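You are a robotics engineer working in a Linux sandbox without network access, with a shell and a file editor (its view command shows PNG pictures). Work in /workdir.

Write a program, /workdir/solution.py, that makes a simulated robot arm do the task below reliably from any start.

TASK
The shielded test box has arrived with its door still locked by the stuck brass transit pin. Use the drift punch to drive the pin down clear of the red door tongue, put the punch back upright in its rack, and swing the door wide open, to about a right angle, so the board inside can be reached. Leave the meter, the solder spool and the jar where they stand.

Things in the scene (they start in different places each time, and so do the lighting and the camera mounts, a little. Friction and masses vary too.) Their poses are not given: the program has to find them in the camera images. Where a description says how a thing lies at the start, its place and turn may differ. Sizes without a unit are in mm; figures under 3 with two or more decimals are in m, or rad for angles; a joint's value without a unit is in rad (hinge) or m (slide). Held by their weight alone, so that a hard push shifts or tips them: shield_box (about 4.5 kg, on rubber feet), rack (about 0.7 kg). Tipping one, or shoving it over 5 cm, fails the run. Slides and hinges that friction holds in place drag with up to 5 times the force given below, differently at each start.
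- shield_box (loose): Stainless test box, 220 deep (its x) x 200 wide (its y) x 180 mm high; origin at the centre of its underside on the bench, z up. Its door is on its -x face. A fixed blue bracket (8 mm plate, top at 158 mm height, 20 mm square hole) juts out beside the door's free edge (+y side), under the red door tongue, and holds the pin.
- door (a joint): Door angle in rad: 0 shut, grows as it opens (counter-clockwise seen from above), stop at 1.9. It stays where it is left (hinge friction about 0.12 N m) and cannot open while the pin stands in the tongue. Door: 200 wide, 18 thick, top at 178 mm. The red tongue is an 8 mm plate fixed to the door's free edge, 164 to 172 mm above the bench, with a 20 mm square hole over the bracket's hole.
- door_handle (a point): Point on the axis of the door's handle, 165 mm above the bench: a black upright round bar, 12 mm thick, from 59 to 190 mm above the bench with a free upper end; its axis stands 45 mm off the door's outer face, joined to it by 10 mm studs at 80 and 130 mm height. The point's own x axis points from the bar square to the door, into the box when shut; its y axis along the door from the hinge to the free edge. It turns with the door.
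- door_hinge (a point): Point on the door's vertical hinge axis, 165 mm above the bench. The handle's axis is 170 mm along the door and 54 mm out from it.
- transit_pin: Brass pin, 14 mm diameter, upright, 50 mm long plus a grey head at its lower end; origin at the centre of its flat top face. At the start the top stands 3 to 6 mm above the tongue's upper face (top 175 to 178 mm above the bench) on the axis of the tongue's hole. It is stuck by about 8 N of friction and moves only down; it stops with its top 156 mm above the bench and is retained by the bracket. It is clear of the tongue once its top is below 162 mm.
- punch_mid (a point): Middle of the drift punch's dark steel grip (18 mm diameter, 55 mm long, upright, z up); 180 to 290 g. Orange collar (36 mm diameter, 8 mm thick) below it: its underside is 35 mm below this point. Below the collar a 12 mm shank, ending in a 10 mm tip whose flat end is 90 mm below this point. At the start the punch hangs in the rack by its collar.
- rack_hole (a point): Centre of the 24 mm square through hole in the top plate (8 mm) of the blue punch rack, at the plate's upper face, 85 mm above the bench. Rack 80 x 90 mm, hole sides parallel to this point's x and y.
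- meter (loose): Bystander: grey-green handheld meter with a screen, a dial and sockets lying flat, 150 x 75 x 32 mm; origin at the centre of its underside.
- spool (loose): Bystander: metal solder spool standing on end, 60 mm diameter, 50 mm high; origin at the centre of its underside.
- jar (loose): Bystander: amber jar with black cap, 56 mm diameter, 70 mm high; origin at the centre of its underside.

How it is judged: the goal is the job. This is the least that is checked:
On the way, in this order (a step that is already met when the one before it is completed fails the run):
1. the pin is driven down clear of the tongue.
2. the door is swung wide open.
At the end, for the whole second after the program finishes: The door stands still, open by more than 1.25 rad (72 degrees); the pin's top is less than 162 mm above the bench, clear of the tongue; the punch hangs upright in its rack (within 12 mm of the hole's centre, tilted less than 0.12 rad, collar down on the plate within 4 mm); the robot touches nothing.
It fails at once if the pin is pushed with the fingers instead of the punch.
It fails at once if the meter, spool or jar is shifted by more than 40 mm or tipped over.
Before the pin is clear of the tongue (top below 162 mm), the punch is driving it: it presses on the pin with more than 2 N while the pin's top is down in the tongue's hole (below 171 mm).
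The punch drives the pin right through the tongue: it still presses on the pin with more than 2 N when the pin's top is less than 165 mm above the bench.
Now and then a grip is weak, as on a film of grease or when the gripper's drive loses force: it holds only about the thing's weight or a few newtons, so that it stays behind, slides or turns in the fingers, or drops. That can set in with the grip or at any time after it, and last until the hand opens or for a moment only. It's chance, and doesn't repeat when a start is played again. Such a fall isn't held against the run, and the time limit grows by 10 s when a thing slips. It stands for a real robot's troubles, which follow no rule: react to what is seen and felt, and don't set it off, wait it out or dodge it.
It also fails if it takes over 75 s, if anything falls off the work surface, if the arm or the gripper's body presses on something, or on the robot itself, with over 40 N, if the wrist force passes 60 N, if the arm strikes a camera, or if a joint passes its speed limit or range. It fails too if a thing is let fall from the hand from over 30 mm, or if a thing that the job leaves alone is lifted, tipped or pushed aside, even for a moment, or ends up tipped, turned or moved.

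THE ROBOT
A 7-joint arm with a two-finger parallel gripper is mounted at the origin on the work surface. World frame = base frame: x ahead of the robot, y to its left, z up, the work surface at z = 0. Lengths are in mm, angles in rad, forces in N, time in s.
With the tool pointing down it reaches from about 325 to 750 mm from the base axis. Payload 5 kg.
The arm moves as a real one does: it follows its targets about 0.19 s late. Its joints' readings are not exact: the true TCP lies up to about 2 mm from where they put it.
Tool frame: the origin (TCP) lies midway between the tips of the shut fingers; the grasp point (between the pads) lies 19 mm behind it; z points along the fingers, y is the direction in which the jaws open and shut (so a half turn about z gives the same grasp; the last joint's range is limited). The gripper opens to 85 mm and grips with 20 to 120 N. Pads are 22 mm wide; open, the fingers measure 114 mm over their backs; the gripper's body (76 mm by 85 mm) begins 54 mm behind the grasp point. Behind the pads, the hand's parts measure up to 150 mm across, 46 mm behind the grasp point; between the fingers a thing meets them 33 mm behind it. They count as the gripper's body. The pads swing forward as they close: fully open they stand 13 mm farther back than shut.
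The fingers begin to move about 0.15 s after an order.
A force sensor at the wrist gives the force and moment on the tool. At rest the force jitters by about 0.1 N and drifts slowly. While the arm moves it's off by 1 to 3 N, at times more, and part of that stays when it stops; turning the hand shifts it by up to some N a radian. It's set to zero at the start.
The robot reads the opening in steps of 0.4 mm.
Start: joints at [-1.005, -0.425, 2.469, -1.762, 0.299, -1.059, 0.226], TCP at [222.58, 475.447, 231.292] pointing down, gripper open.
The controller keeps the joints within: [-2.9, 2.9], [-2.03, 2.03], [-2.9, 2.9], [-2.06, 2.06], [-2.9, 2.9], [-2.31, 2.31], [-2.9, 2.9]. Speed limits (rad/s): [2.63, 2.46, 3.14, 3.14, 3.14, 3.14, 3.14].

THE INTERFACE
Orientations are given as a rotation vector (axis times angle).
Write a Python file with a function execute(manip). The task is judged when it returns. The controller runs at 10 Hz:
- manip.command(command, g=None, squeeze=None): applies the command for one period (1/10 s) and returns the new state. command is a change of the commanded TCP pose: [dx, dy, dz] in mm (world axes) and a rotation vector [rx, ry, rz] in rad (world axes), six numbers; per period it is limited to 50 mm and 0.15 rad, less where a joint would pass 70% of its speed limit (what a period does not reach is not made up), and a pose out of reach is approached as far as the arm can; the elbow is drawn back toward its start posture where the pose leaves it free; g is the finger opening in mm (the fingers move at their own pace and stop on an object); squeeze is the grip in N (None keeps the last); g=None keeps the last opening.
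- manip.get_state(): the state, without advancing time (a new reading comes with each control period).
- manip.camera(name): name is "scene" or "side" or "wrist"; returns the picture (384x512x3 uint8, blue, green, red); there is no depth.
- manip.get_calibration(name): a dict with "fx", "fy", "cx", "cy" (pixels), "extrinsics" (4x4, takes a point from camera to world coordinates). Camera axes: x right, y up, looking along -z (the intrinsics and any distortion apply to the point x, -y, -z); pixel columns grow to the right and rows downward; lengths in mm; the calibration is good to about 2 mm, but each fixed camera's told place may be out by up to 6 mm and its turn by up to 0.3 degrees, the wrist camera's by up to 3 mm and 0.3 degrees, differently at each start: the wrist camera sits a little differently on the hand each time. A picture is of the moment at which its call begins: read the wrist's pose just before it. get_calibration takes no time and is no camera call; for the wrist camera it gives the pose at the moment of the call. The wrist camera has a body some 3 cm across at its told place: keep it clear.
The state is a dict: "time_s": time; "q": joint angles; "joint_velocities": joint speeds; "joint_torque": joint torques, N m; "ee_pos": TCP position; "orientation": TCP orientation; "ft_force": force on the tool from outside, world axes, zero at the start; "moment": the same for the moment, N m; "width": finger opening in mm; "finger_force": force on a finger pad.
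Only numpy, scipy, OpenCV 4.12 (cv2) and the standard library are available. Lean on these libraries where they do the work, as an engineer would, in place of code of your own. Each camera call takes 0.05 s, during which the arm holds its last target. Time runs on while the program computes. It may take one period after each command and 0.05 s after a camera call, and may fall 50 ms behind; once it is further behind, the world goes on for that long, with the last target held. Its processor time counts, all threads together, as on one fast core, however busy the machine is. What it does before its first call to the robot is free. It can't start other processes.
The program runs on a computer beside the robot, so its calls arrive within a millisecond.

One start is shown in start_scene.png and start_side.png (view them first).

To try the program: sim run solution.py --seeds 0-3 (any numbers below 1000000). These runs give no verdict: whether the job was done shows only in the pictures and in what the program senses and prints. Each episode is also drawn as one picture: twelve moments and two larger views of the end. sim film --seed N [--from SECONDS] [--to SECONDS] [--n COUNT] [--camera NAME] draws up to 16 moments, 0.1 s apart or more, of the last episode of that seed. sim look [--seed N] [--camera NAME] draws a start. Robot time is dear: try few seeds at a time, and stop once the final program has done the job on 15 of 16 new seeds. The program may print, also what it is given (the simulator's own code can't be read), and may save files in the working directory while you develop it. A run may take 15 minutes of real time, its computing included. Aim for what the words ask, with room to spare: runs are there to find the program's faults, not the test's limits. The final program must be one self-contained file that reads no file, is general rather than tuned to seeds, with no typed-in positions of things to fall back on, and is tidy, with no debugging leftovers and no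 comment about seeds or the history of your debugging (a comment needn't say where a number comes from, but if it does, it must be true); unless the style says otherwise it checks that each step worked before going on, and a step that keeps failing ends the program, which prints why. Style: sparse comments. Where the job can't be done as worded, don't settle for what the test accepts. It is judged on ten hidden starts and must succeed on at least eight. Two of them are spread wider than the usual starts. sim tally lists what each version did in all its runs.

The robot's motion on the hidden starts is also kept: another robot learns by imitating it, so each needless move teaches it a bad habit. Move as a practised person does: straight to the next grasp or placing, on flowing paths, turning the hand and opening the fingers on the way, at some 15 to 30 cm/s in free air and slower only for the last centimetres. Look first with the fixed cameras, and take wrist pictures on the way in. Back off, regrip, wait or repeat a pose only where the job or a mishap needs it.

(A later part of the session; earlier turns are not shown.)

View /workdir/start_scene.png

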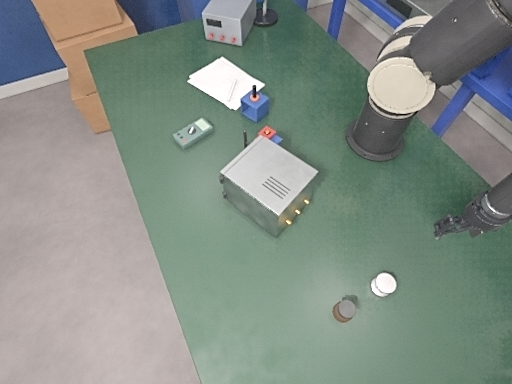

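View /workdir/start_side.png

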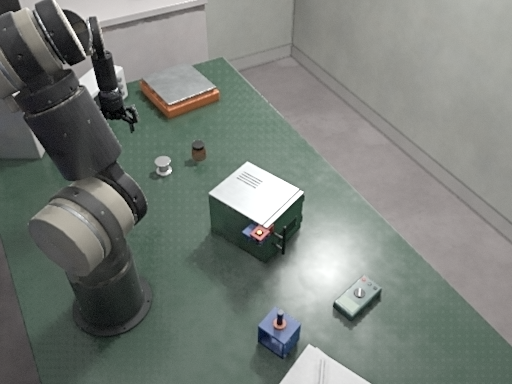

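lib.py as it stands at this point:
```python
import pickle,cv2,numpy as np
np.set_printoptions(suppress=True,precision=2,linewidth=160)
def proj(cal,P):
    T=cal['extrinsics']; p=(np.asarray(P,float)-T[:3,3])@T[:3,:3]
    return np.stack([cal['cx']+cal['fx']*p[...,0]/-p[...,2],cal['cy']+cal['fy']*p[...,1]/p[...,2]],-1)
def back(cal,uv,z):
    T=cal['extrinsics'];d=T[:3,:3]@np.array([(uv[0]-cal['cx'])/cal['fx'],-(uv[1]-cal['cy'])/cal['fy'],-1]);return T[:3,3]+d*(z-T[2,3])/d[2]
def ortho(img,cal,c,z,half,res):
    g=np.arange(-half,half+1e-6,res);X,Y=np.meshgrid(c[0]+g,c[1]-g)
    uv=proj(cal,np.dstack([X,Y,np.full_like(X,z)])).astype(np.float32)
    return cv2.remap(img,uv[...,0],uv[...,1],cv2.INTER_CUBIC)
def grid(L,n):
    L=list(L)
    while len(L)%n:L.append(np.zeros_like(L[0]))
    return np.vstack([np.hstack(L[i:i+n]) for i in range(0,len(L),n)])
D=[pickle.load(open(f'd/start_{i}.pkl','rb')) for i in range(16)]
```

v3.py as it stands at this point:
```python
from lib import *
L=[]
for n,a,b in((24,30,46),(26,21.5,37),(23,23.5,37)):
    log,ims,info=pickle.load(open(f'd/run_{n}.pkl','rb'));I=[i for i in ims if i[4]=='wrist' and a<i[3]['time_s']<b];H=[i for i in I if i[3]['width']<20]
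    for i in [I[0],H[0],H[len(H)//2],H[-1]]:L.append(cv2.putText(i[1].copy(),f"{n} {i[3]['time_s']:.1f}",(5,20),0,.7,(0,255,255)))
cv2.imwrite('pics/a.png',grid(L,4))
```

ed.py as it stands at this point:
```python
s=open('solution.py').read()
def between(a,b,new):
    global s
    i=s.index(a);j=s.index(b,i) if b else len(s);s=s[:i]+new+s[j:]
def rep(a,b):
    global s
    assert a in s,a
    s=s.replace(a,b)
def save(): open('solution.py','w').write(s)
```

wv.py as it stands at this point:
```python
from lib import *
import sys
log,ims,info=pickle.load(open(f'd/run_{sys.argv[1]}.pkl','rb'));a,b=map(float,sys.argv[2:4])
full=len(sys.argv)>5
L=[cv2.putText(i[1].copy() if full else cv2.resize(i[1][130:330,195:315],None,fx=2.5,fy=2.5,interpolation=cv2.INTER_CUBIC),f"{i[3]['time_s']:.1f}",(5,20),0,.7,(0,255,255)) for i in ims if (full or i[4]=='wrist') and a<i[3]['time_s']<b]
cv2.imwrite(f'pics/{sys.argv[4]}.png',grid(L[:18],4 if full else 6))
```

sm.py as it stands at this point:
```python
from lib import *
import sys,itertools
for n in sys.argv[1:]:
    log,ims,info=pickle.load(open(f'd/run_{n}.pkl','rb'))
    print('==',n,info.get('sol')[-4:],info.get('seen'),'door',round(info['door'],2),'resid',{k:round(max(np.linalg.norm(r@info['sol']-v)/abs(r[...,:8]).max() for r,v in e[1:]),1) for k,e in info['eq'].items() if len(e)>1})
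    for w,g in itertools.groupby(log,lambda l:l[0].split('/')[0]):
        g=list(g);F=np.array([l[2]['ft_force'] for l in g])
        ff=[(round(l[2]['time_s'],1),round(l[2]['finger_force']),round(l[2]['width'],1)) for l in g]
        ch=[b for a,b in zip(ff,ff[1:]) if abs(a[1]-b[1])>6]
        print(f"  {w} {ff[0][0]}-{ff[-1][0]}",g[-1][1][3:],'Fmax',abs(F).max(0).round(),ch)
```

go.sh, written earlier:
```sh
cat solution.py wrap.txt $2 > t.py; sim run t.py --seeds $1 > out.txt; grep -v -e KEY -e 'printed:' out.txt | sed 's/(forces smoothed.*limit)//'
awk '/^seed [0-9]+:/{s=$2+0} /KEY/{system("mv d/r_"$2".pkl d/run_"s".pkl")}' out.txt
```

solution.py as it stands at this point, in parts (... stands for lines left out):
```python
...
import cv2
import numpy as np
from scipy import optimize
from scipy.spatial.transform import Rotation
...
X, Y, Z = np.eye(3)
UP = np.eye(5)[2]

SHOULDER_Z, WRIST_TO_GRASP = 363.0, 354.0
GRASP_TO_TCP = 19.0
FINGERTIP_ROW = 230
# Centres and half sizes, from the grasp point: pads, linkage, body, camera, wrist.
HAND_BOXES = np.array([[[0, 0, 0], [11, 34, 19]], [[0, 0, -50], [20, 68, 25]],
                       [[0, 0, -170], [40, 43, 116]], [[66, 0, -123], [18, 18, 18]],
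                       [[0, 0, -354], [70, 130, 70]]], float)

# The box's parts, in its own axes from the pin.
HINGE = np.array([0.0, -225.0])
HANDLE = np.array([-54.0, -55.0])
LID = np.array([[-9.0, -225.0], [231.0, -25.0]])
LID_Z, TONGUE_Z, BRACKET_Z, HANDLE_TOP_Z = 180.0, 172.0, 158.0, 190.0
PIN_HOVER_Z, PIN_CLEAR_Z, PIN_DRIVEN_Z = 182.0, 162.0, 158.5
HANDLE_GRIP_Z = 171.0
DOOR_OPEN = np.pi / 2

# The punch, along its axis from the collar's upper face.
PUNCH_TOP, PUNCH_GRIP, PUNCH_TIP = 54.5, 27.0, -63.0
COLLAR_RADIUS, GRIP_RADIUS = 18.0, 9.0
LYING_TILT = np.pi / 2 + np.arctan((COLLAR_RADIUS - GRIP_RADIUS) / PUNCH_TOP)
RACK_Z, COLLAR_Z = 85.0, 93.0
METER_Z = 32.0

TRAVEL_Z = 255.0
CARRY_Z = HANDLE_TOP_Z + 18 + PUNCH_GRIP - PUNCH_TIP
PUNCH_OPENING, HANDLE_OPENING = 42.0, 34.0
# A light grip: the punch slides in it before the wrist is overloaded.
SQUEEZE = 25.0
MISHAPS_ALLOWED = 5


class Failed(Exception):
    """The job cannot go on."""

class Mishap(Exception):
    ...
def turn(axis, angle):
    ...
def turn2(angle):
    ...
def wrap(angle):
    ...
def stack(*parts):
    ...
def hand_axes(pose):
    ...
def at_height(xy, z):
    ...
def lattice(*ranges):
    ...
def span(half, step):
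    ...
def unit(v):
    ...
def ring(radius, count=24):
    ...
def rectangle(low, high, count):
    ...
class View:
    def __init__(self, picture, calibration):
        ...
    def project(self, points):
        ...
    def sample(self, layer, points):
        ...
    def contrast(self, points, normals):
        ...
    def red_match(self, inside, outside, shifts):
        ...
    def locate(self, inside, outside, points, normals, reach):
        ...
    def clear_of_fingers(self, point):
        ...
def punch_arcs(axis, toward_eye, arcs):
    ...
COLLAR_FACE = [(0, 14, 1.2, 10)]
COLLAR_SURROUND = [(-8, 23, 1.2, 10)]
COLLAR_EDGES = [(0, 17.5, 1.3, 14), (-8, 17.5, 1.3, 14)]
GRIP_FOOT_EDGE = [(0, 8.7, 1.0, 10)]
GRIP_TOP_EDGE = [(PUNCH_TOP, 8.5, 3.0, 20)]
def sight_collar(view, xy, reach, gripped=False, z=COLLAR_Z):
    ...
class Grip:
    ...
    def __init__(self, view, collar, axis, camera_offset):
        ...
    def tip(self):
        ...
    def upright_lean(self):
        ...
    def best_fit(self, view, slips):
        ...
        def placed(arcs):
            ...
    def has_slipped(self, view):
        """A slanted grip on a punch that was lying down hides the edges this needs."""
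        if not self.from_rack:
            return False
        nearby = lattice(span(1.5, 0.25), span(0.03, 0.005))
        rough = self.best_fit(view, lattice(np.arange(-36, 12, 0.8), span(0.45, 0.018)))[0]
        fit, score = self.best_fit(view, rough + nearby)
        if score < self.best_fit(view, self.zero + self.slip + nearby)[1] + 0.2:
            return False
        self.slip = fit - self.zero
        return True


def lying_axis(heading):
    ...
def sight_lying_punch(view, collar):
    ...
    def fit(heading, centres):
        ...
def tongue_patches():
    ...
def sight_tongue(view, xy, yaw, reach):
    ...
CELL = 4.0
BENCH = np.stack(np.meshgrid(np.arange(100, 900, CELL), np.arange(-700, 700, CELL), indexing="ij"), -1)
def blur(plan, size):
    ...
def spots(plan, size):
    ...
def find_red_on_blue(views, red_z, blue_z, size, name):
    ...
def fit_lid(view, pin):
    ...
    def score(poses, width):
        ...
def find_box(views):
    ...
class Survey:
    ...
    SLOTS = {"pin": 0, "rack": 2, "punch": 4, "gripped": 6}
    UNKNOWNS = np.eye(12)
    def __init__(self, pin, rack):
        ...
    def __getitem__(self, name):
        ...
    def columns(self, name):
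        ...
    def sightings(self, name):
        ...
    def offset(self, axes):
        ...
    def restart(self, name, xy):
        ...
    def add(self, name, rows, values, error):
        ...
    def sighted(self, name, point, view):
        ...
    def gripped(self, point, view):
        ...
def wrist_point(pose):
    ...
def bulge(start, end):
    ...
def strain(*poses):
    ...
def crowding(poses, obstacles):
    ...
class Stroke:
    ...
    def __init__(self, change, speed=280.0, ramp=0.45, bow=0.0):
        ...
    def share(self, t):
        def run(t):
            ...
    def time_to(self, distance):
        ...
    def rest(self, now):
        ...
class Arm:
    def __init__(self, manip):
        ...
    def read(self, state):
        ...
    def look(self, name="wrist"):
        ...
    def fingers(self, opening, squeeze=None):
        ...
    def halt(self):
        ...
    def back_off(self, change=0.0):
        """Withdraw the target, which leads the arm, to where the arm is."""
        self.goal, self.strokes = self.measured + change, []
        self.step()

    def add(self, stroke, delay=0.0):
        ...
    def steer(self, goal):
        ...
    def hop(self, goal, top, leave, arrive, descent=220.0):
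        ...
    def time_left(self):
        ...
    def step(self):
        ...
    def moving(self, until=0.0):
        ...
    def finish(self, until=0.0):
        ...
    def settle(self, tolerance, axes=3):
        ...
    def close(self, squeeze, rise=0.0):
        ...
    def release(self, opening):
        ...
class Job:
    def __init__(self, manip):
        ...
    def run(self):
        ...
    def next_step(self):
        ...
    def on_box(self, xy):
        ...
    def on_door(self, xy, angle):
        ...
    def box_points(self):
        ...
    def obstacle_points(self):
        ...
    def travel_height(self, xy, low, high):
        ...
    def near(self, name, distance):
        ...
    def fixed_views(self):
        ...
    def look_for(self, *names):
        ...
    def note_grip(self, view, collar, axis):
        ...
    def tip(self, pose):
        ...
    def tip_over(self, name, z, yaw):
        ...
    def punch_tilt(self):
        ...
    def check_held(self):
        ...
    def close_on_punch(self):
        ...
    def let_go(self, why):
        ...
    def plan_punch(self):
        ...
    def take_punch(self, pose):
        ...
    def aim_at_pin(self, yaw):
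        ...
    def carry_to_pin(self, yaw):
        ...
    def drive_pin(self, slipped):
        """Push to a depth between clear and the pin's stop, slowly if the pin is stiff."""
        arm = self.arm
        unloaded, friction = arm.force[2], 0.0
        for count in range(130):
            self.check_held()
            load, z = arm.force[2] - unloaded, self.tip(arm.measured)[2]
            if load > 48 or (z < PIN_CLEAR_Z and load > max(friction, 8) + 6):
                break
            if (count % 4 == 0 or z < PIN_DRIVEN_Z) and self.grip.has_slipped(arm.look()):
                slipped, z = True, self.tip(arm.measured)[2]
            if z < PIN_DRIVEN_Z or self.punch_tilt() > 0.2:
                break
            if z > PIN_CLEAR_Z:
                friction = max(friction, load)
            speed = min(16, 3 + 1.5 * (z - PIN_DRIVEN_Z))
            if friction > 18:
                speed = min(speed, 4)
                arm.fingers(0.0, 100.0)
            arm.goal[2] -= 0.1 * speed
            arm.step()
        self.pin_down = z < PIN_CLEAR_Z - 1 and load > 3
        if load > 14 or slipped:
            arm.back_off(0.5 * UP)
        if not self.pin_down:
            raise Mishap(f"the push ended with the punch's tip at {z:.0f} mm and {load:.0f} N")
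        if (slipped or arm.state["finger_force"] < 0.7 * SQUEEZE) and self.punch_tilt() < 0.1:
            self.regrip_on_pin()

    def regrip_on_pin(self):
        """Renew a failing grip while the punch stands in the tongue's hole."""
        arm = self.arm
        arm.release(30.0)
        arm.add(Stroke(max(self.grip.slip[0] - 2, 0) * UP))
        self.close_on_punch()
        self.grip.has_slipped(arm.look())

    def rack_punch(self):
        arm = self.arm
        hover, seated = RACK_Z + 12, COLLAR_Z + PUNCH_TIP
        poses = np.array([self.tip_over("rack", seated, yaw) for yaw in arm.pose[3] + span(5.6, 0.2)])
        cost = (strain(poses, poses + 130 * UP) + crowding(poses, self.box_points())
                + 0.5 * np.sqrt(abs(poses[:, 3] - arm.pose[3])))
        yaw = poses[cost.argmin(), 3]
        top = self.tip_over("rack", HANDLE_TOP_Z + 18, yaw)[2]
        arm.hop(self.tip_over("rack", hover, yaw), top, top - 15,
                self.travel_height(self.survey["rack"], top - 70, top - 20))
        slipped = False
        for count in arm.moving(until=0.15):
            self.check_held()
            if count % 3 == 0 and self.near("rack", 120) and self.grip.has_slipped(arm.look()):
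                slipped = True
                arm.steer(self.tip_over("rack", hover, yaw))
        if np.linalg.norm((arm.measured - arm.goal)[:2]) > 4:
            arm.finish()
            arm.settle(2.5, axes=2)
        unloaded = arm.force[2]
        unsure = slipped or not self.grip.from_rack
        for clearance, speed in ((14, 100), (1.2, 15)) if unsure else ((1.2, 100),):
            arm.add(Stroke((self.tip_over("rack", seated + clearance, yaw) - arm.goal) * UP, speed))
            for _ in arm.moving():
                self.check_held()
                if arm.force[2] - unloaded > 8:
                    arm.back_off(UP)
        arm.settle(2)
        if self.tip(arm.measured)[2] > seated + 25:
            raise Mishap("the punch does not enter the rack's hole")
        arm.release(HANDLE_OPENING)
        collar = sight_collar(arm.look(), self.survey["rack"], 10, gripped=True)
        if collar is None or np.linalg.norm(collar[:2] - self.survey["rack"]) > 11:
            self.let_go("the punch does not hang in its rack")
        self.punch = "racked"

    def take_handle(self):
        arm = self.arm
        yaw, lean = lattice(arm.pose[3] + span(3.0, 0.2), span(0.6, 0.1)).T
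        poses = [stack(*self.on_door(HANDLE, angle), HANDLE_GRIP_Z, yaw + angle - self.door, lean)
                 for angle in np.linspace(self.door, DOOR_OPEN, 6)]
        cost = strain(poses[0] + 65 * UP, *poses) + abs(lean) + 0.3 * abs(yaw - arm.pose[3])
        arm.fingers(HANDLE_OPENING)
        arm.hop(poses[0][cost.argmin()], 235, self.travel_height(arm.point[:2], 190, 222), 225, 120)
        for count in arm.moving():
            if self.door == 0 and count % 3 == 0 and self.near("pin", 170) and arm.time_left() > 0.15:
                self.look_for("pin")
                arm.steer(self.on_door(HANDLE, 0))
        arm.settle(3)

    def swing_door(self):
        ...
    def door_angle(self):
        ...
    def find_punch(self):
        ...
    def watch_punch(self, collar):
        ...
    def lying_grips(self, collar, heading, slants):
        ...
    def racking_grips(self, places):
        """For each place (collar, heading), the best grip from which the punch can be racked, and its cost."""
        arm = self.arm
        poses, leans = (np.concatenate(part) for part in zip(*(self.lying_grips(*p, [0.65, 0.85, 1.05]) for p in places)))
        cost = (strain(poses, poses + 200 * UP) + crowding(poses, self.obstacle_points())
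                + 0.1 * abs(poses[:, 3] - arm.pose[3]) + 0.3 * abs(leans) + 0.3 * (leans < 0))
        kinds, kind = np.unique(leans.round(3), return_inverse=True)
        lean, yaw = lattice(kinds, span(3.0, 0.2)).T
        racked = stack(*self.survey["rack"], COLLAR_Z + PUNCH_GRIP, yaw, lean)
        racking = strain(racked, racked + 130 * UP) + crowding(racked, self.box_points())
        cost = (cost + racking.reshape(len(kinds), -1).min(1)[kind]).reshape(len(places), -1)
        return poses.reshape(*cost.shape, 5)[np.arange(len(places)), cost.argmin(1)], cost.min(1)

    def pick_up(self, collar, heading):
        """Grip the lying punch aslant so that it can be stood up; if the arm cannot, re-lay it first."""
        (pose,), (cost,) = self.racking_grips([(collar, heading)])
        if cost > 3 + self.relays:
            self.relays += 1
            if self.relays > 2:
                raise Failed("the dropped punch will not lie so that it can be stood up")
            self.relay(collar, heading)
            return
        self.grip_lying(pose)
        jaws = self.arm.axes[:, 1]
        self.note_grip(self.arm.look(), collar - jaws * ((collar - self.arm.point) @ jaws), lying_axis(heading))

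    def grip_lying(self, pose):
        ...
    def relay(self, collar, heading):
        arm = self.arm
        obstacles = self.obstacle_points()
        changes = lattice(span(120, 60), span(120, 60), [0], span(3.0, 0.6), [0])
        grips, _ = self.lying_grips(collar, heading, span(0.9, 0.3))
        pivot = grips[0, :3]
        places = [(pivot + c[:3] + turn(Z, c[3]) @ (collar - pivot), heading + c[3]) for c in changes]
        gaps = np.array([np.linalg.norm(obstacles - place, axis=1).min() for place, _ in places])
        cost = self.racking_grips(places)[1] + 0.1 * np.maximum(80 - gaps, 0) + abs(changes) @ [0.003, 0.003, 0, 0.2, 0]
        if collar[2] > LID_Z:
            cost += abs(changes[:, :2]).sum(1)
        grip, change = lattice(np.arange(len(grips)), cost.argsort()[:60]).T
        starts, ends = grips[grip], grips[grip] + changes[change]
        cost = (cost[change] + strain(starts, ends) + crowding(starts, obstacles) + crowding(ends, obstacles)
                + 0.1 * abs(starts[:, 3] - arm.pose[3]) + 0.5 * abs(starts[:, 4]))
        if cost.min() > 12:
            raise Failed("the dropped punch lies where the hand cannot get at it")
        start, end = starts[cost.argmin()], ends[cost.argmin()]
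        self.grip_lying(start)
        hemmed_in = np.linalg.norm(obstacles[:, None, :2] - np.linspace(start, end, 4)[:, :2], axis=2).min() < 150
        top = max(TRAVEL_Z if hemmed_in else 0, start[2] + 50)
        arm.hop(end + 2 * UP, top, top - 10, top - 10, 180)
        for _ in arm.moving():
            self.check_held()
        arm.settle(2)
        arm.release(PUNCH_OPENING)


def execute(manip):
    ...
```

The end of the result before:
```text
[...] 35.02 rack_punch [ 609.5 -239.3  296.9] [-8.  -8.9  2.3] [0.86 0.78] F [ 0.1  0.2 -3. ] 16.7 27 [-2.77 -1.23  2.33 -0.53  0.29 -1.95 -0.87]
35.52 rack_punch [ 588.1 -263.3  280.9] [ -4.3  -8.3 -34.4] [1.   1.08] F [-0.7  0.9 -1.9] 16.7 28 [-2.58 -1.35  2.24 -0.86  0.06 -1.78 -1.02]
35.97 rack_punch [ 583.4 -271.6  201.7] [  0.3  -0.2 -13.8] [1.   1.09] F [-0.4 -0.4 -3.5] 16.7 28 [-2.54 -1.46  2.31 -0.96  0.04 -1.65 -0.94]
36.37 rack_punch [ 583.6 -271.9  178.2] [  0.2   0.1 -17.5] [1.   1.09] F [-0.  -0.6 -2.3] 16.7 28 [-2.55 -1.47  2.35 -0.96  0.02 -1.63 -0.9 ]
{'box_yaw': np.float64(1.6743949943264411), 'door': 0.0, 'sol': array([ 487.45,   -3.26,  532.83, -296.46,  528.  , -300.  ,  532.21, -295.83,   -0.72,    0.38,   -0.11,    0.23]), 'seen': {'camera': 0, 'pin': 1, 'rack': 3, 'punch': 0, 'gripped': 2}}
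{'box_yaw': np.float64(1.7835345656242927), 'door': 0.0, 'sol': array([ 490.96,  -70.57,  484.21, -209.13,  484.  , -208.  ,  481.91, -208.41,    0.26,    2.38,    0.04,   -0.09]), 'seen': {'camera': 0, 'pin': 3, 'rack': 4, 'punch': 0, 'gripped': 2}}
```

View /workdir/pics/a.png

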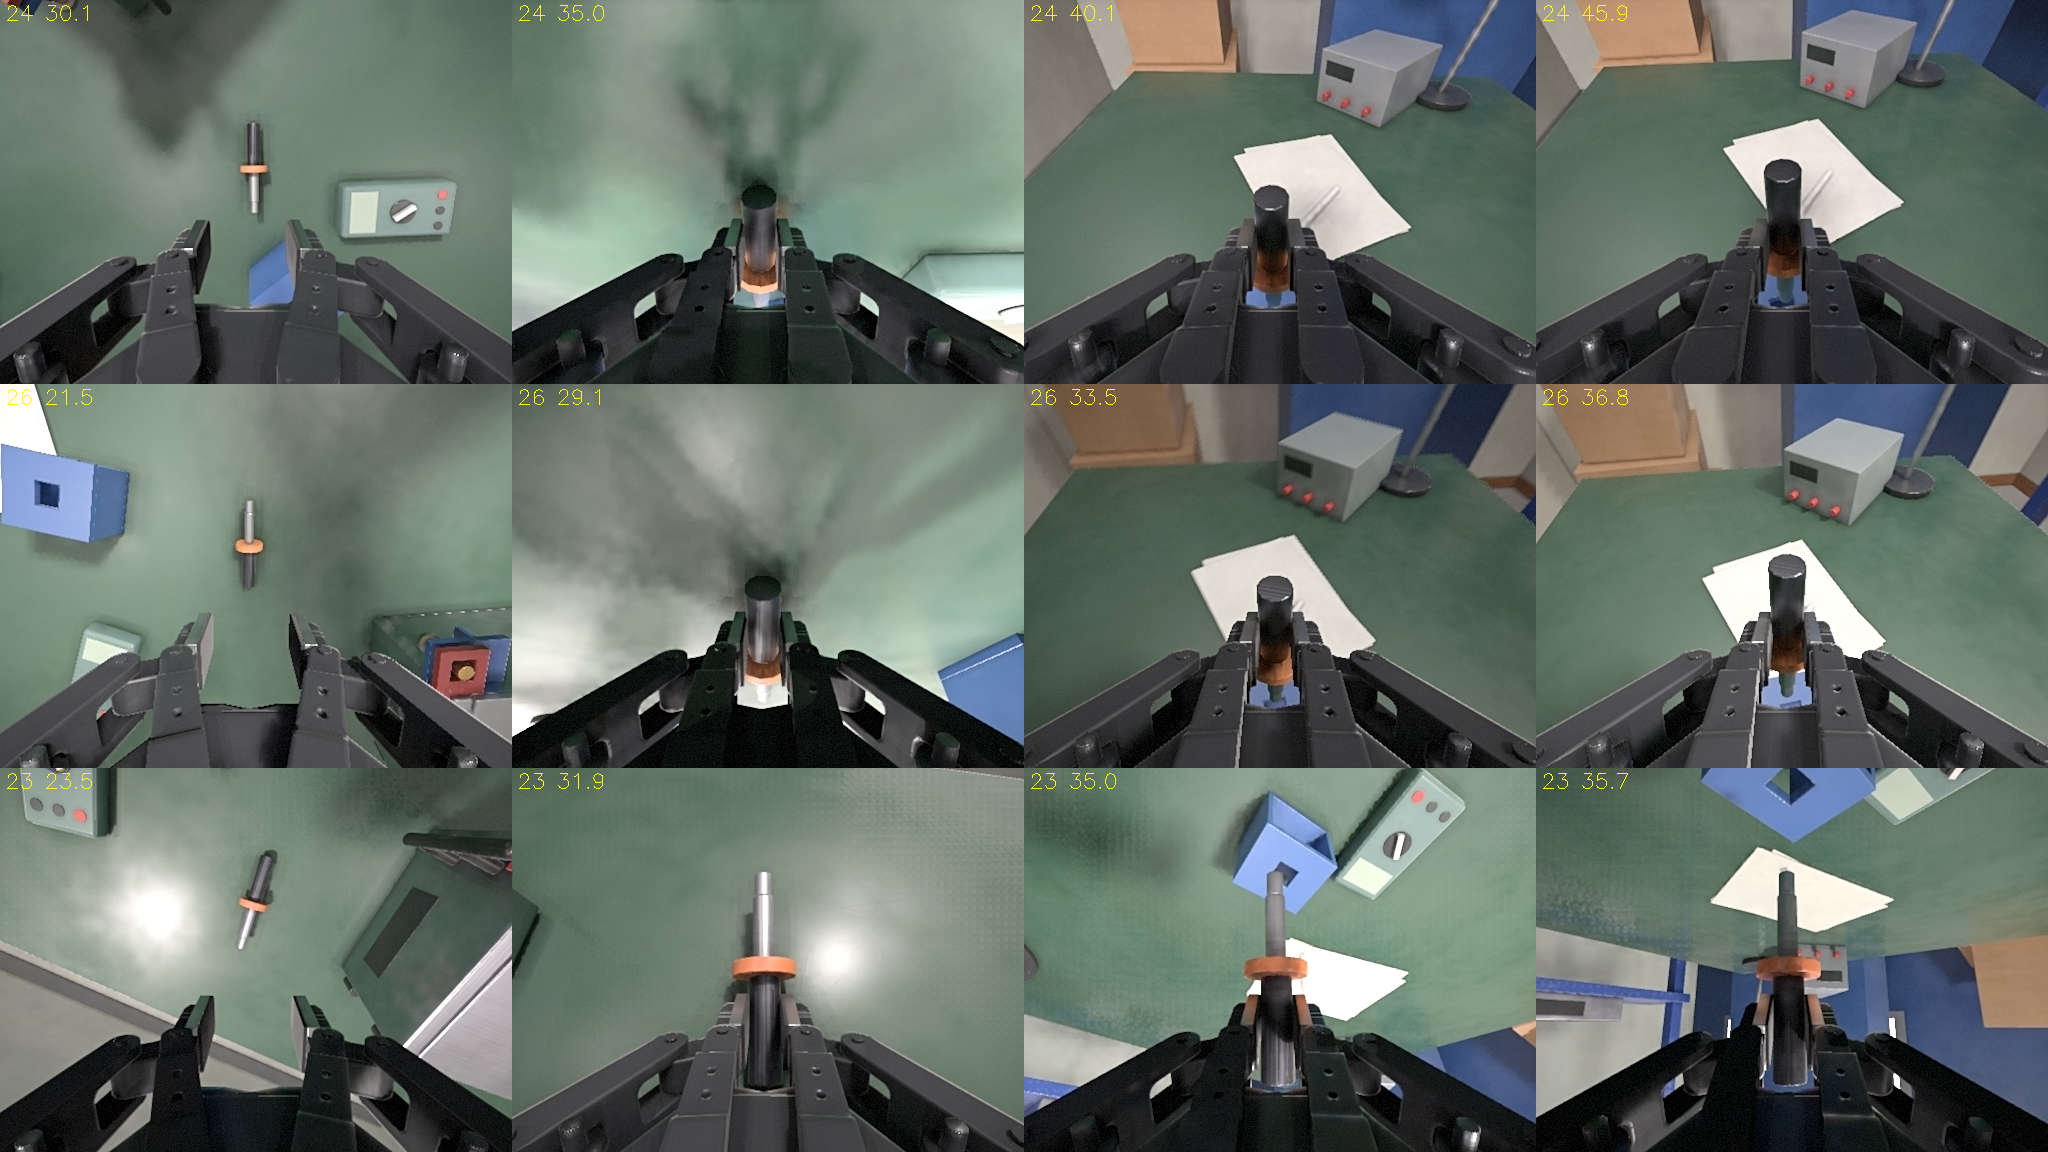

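```bash
cd /workdir; cat > v3.py <<'E'
from lib import *
from solution import *
L=[]
for n,a,c,h in((24,30,[525.2,-138.5,19],1.005),(26,22,[434.7,-166.9,19],.24),(23,24,[713.5,-132.3,19],-2.94)):
    log,ims,info=pickle.load(open(f'd/run_{n}.pkl','rb'));i=[i for i in ims if i[4]=='wrist' and a<i[3]['time_s'] and i[3]['width']<20][0]
    v=View(i[1],i[2]);A=Rotation.from_rotvec(i[3]['orientation']).as_matrix();v.eye=v.eye+np.c_[A,Z]@info['sol'][8:]
    for t in(LYING_TILT,np.pi/2):
        o=cv2.resize((255*(i[1][90:335,205:300]/255)**.6).astype(np.uint8),None,fx=3,fy=3,interpolation=cv2.INTER_CUBIC);ax=turn(Z,h)@turn(Y,t)@Z
        for u in (v.project(c+punch_arcs(ax,v.eye-c,COLLAR_EDGES+GRIP_TOP_EDGE+[(-63,5,1.4,6)])[0])-[205,90])*3+1:cv2.circle(o,tuple(u.round().astype(int)),1,(0,0,255),-1)
        L.append(o)
cv2.imwrite('pics/a.png',grid(L,6))
E
python v3.py
```

View /workdir/pics/a.png

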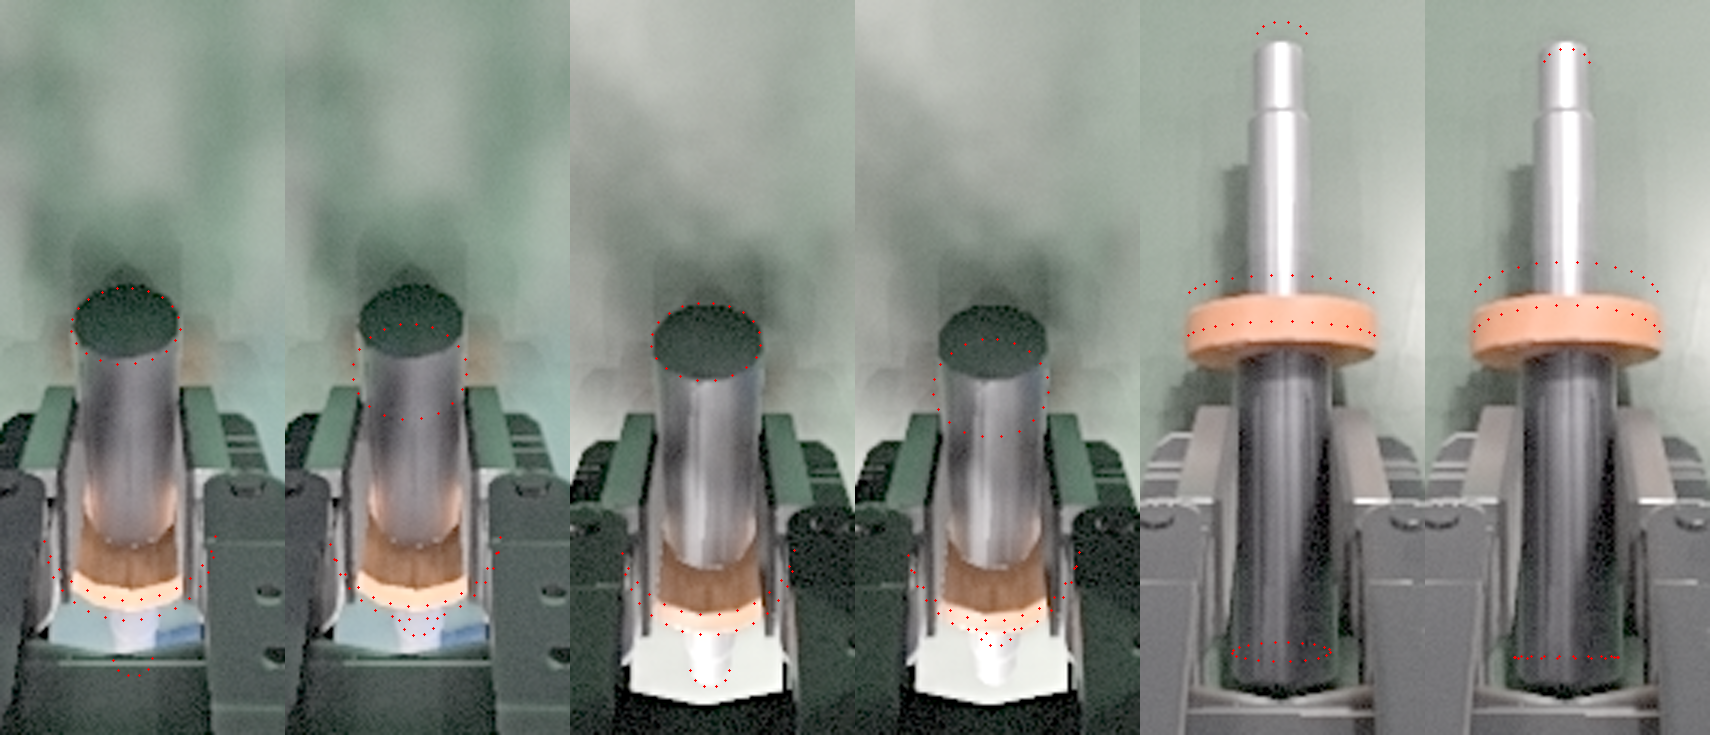

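```bash
cd /workdir; python - <<'E'
from ed import *
rep("[70, 130, 70]","[100, 130, 100]")
rep("[0.65, 0.85, 1.05]","[0.9, 1.05]")
rep("+ 0.3 * abs(leans) + 0.3 * (leans < 0))","+ abs(leans))")
rep("if cost > 3 + self.relays:","if cost > 3 + 1.5 * self.relays:")
rep("if cost.min() > 12:","if cost.min() > 14:")
between("    def rack_punch","    def take_handle",'''    def carry_to_rack(self):
        """Returns whether the punch's place in the fingers is in doubt."""
        arm = self.arm
        unsure = not self.grip.from_rack
        poses = np.array([self.tip_over("rack", SEATED_TIP_Z, yaw) for yaw in arm.pose[3] + span(5.6, 0.2)])
        cost = (strain(poses, poses + 130 * UP) + crowding(poses, self.box_points())
                + 0.5 * np.sqrt(abs(poses[:, 3] - arm.pose[3])))
        if unsure:
            cost += 0.01 * np.maximum(600 - np.linalg.norm(wrist_point(poses), axis=1), 0)
        yaw = poses[cost.argmin(), 3]
        top = self.tip_over("rack", HANDLE_TOP_Z + 18, yaw)[2]
        arm.hop(self.tip_over("rack", RACK_HOVER_Z, yaw), top, top - 15,
                self.travel_height(self.survey["rack"], top - 70, top - 20))
        for count in arm.moving(until=0.15):
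            self.check_held()
            if count == 3 and not self.grip.from_rack:
                arm.fingers(0.0, FIRM_SQUEEZE)
            if count % 3 == 0 and self.near("rack", 120) and self.grip.has_slipped(arm.look()):
                unsure = True
                arm.steer(self.tip_over("rack", RACK_HOVER_Z, yaw))
        arm.fingers(0.0, SQUEEZE)
        if np.linalg.norm((arm.measured - arm.goal)[:2]) > (2.5 if unsure else 4):
            arm.finish()
            arm.settle(2.5, axes=2)
        return unsure

    def lower_tip(self, z, speed):
        """Returns False if the punch lands on something first."""
        arm = self.arm
        unloaded = arm.force[2]
        arm.add(Stroke((z - self.tip(arm.goal)[2]) * UP, speed))
        for _ in arm.moving():
            self.check_held()
            if arm.force[2] - unloaded > 6:
                arm.back_off(UP)
                return False
        return True

    def feel_for_hole(self):
        arm = self.arm
        arm.finish()
        hover = arm.goal.copy()
        for offset in (0, 7, -7, 14, -14):
            arm.steer(hover + offset * np.r_[turn2(hover[3])[:, 0], 0, 0, 0])
            arm.finish()
            if self.lower_tip(RACK_Z - 10, 20):
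                return
        raise Failed("the punch does not enter the rack's hole")

    def rack_punch(self):
        arm = self.arm
        if self.carry_to_rack():
            self.feel_for_hole()
            self.lower_tip(SEATED_TIP_Z + 12, 80)
            self.lower_tip(SEATED_TIP_Z + 1, 15)
        else:
            self.lower_tip(SEATED_TIP_Z + 1.2, 100)
        arm.settle(2)
        if self.tip(arm.measured)[2] > SEATED_TIP_Z + 25:
            raise Mishap("the punch stuck on its way into the rack")
        arm.release(HANDLE_OPENING)
        if not self.punch_in_rack([arm.look()]):
            self.let_go("the punch does not show in its rack")
        self.punch = "racked"

    def punch_in_rack(self, views):
        collars = [sight_collar(view, self.survey["rack"], 12, gripped=True) for view in views]
        return any(collar is not None and np.linalg.norm(collar[:2] - self.survey["rack"]) < 11 for collar in collars)

''')
rep("METER_Z = 32.0","RACK_HOVER_Z, SEATED_TIP_Z = RACK_Z + 12, COLLAR_Z + PUNCH_TIP\nMETER_Z = 32.0")
rep("SQUEEZE = 25.0","SQUEEZE, FIRM_SQUEEZE = 25.0, 80.0")
rep("arm.fingers(0.0, 100.0)","arm.fingers(0.0, FIRM_SQUEEZE)")
rep("# A light grip: the punch slides in it before","# In the light grip the punch slides before")
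rep('''        self.goal, self.strokes = self.measured + change, []''','''        self.goal, self.strokes = np.r_[self.point, self.pose[3:]] + change, []''')
rep("nearby = lattice(span(1.5, 0.25)","nearby = lattice(span(1.75, 0.25)")
save()
E
python wv.py 24 5 11 b; sh go.sh 23-24 f_drop.txt; sh go.sh 26-28 f_drop.txt; python sm.py 23 24 26 27 28| grep ==
```

View /workdir/pics/b.png

```text
seed 23: ran (12.31 s, 0.96 s of it while the program computed)
  peaks : {'wrist_N': 3.78, 'joint_speed': 0.31}
    FAULT [np.str_('carry_to_pin'), np.int64(15), 0]
    SLIP [-34.85    0.417] at [520. -21. 300.]
    Mishap: the punch left the fingers
    coarse [512. -44.  18.]
    lying (array([527.95714286,  20.51428571,  18.        ]), np.float64(3.045)) 10.325
    grip (array([[ 4.98495993e+02,  2.33688998e+01,  2.50000000e+01,
            -9.65926536e-02, -9.00000000e-01]]), array([26.06516643]))
    Stopped: the dropped punch lies where the hand cannot get at it
seed 24: ran (53.33 s, 0.83 s of it while the program computed)
  peaks : {'wrist_N': 20.23, 'joint_speed': 0.38}
    FAULT [np.str_('rack_punch'), np.int64(13), 0]
    Mishap: the punch left the fingers
    coarse [ 464. -208.   18.]
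    lying (array([ 466.5, -209.5,   18. ]), np.float64(-1.275)) 13.7583
    grip (array([[ 475.12819458, -237.81364354,   25.        ,   -1.275     ,
               0.9       ]]), array([51.55173565]))
    coarse [ 452. -192.   18.]
    lying (array([ 455.2, -191.1,   18. ]), np.float64(0.51)) 28.725
    grip (array([[ 481.03247306, -176.65038105,   25.        ,    0.51      ,
               0.9       ]]), array([1.50654847]))
seed 23 drawn, picture: /workdir/pics/film_55_23.png
seed 24 drawn, picture: /workdir/pics/film_55_24.png
2 run
seed 26: ran (67.62 s, 0.77 s of it while the program computed)
  peaks : {'wrist_N': 54.68, 'joint_speed': 0.54}
    FAULT [np.str_('carry_to_pin'), np.int64(11), 0]
    Mishap: the punch left the fingers
    coarse [ 460. -192.   18.]
    lying (array([ 456.  , -189.05,   18.  ]), np.float64(1.47)) 8.5583
    grip (array([[ 458.97843358, -159.60111062,   25.        ,   -1.67159265,
              -0.9       ]]), array([21.09971377]))
    coarse [ 436. -164.   18.]
    lying (array([ 435.1, -167.6,   18. ]), np.float64(0.255)) 21.5583
    grip (array([[ 4.63741986e+02, -1.60133757e+02,  2.50000000e+01,
             2.55000000e-01,  9.00000000e-01]]), array([1.87507582]))
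    Mishap: the punch stuck on its way into the rack
    SLIP [ 4.25  -0.219] at [ 431. -386.  177.]
    Stopped: the punch does not enter the rack's hole
seed 27: stopped at 11.98 s: the force at the wrist passed 60 N (11.98 s, 0.1 s of it while the program computed)
  peaks : {'wrist_N': 67.29, 'joint_speed': 0.31}
    FAULT [np.str_('carry_to_pin'), np.int64(16), 0]
    SLIP [-3.5    0.012] at [ 433. -234.  183.]
    SLIP [-32.7     0.428] at [518. -20. 294.]
    SLIP [-15.      0.205] at [517. -19. 280.]
    Mishap: the push ended with the punch's tip at 168 mm and 53 N
seed 28: stopped at 20.84 s: the force at the wrist passed 60 N (20.84 s, 0.74 s of it while the program computed)
  peaks : {'wrist_N': 61.26, 'joint_speed': 0.34}
    FAULT [np.str_('rack_punch'), np.int64(15), 0]
    Mishap: the punch left the fingers
    coarse [ 536. -256.   18.]
    lying (array([ 542.2, -254.4,   18. ]), np.float64(-1.245)) 15.0083
    grip (array([[ 551.67359408, -282.44209635,   25.        ,   -1.245     ,
               0.9       ]]), array([76.17470311]))
seed 26 drawn, picture: /workdir/pics/film_58_26.png
seed 27 drawn, picture: /workdir/pics/film_58_27.png
seed 28 drawn, picture: /workdir/pics/film_58_28.png
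3 run
== 23 [-0.17  0.48  0.05 -0.02] {'camera': 0, 'pin': 3, 'rack': 3, 'punch': 0, 'gripped': 2} door 0.0 resid {'pin': np.float64(0.7), 'rack': np.float64(0.8), 'gripped': np.float64(0.1)}
== 24 [-0.84  2.83 -0.15  0.31] {'camera': 0, 'pin': 4, 'rack': 3, 'punch': 0, 'gripped': 2} door 1.58 resid {'pin': np.float64(0.3), 'rack': np.float64(0.5), 'gripped': np.float64(0.1)}
== 26 [2.41 1.6  1.17 0.27] {'camera': 0, 'pin': 5, 'rack': 3, 'punch': 9, 'gripped': 2} door 0.0 resid {'pin': np.float64(4.7), 'rack': np.float64(2.2), 'punch': np.float64(2.9), 'gripped': np.float64(0.3)}
== 27 [ 0.09 -0.95 -0.09 -0.02] {'camera': 0, 'pin': 6, 'rack': 2, 'punch': 0, 'gripped': 2} door 0.0 resid {'pin': np.float64(0.8), 'rack': np.float64(0.4), 'gripped': np.float64(0.0)}
== 28 [-0.16  1.32 -0.12  0.18] {'camera': 0, 'pin': 4, 'rack': 3, 'punch': 0, 'gripped': 2} door 0.0 resid {'pin': np.float64(0.6), 'rack': np.float64(0.3), 'gripped': np.float64(0.1)}
```

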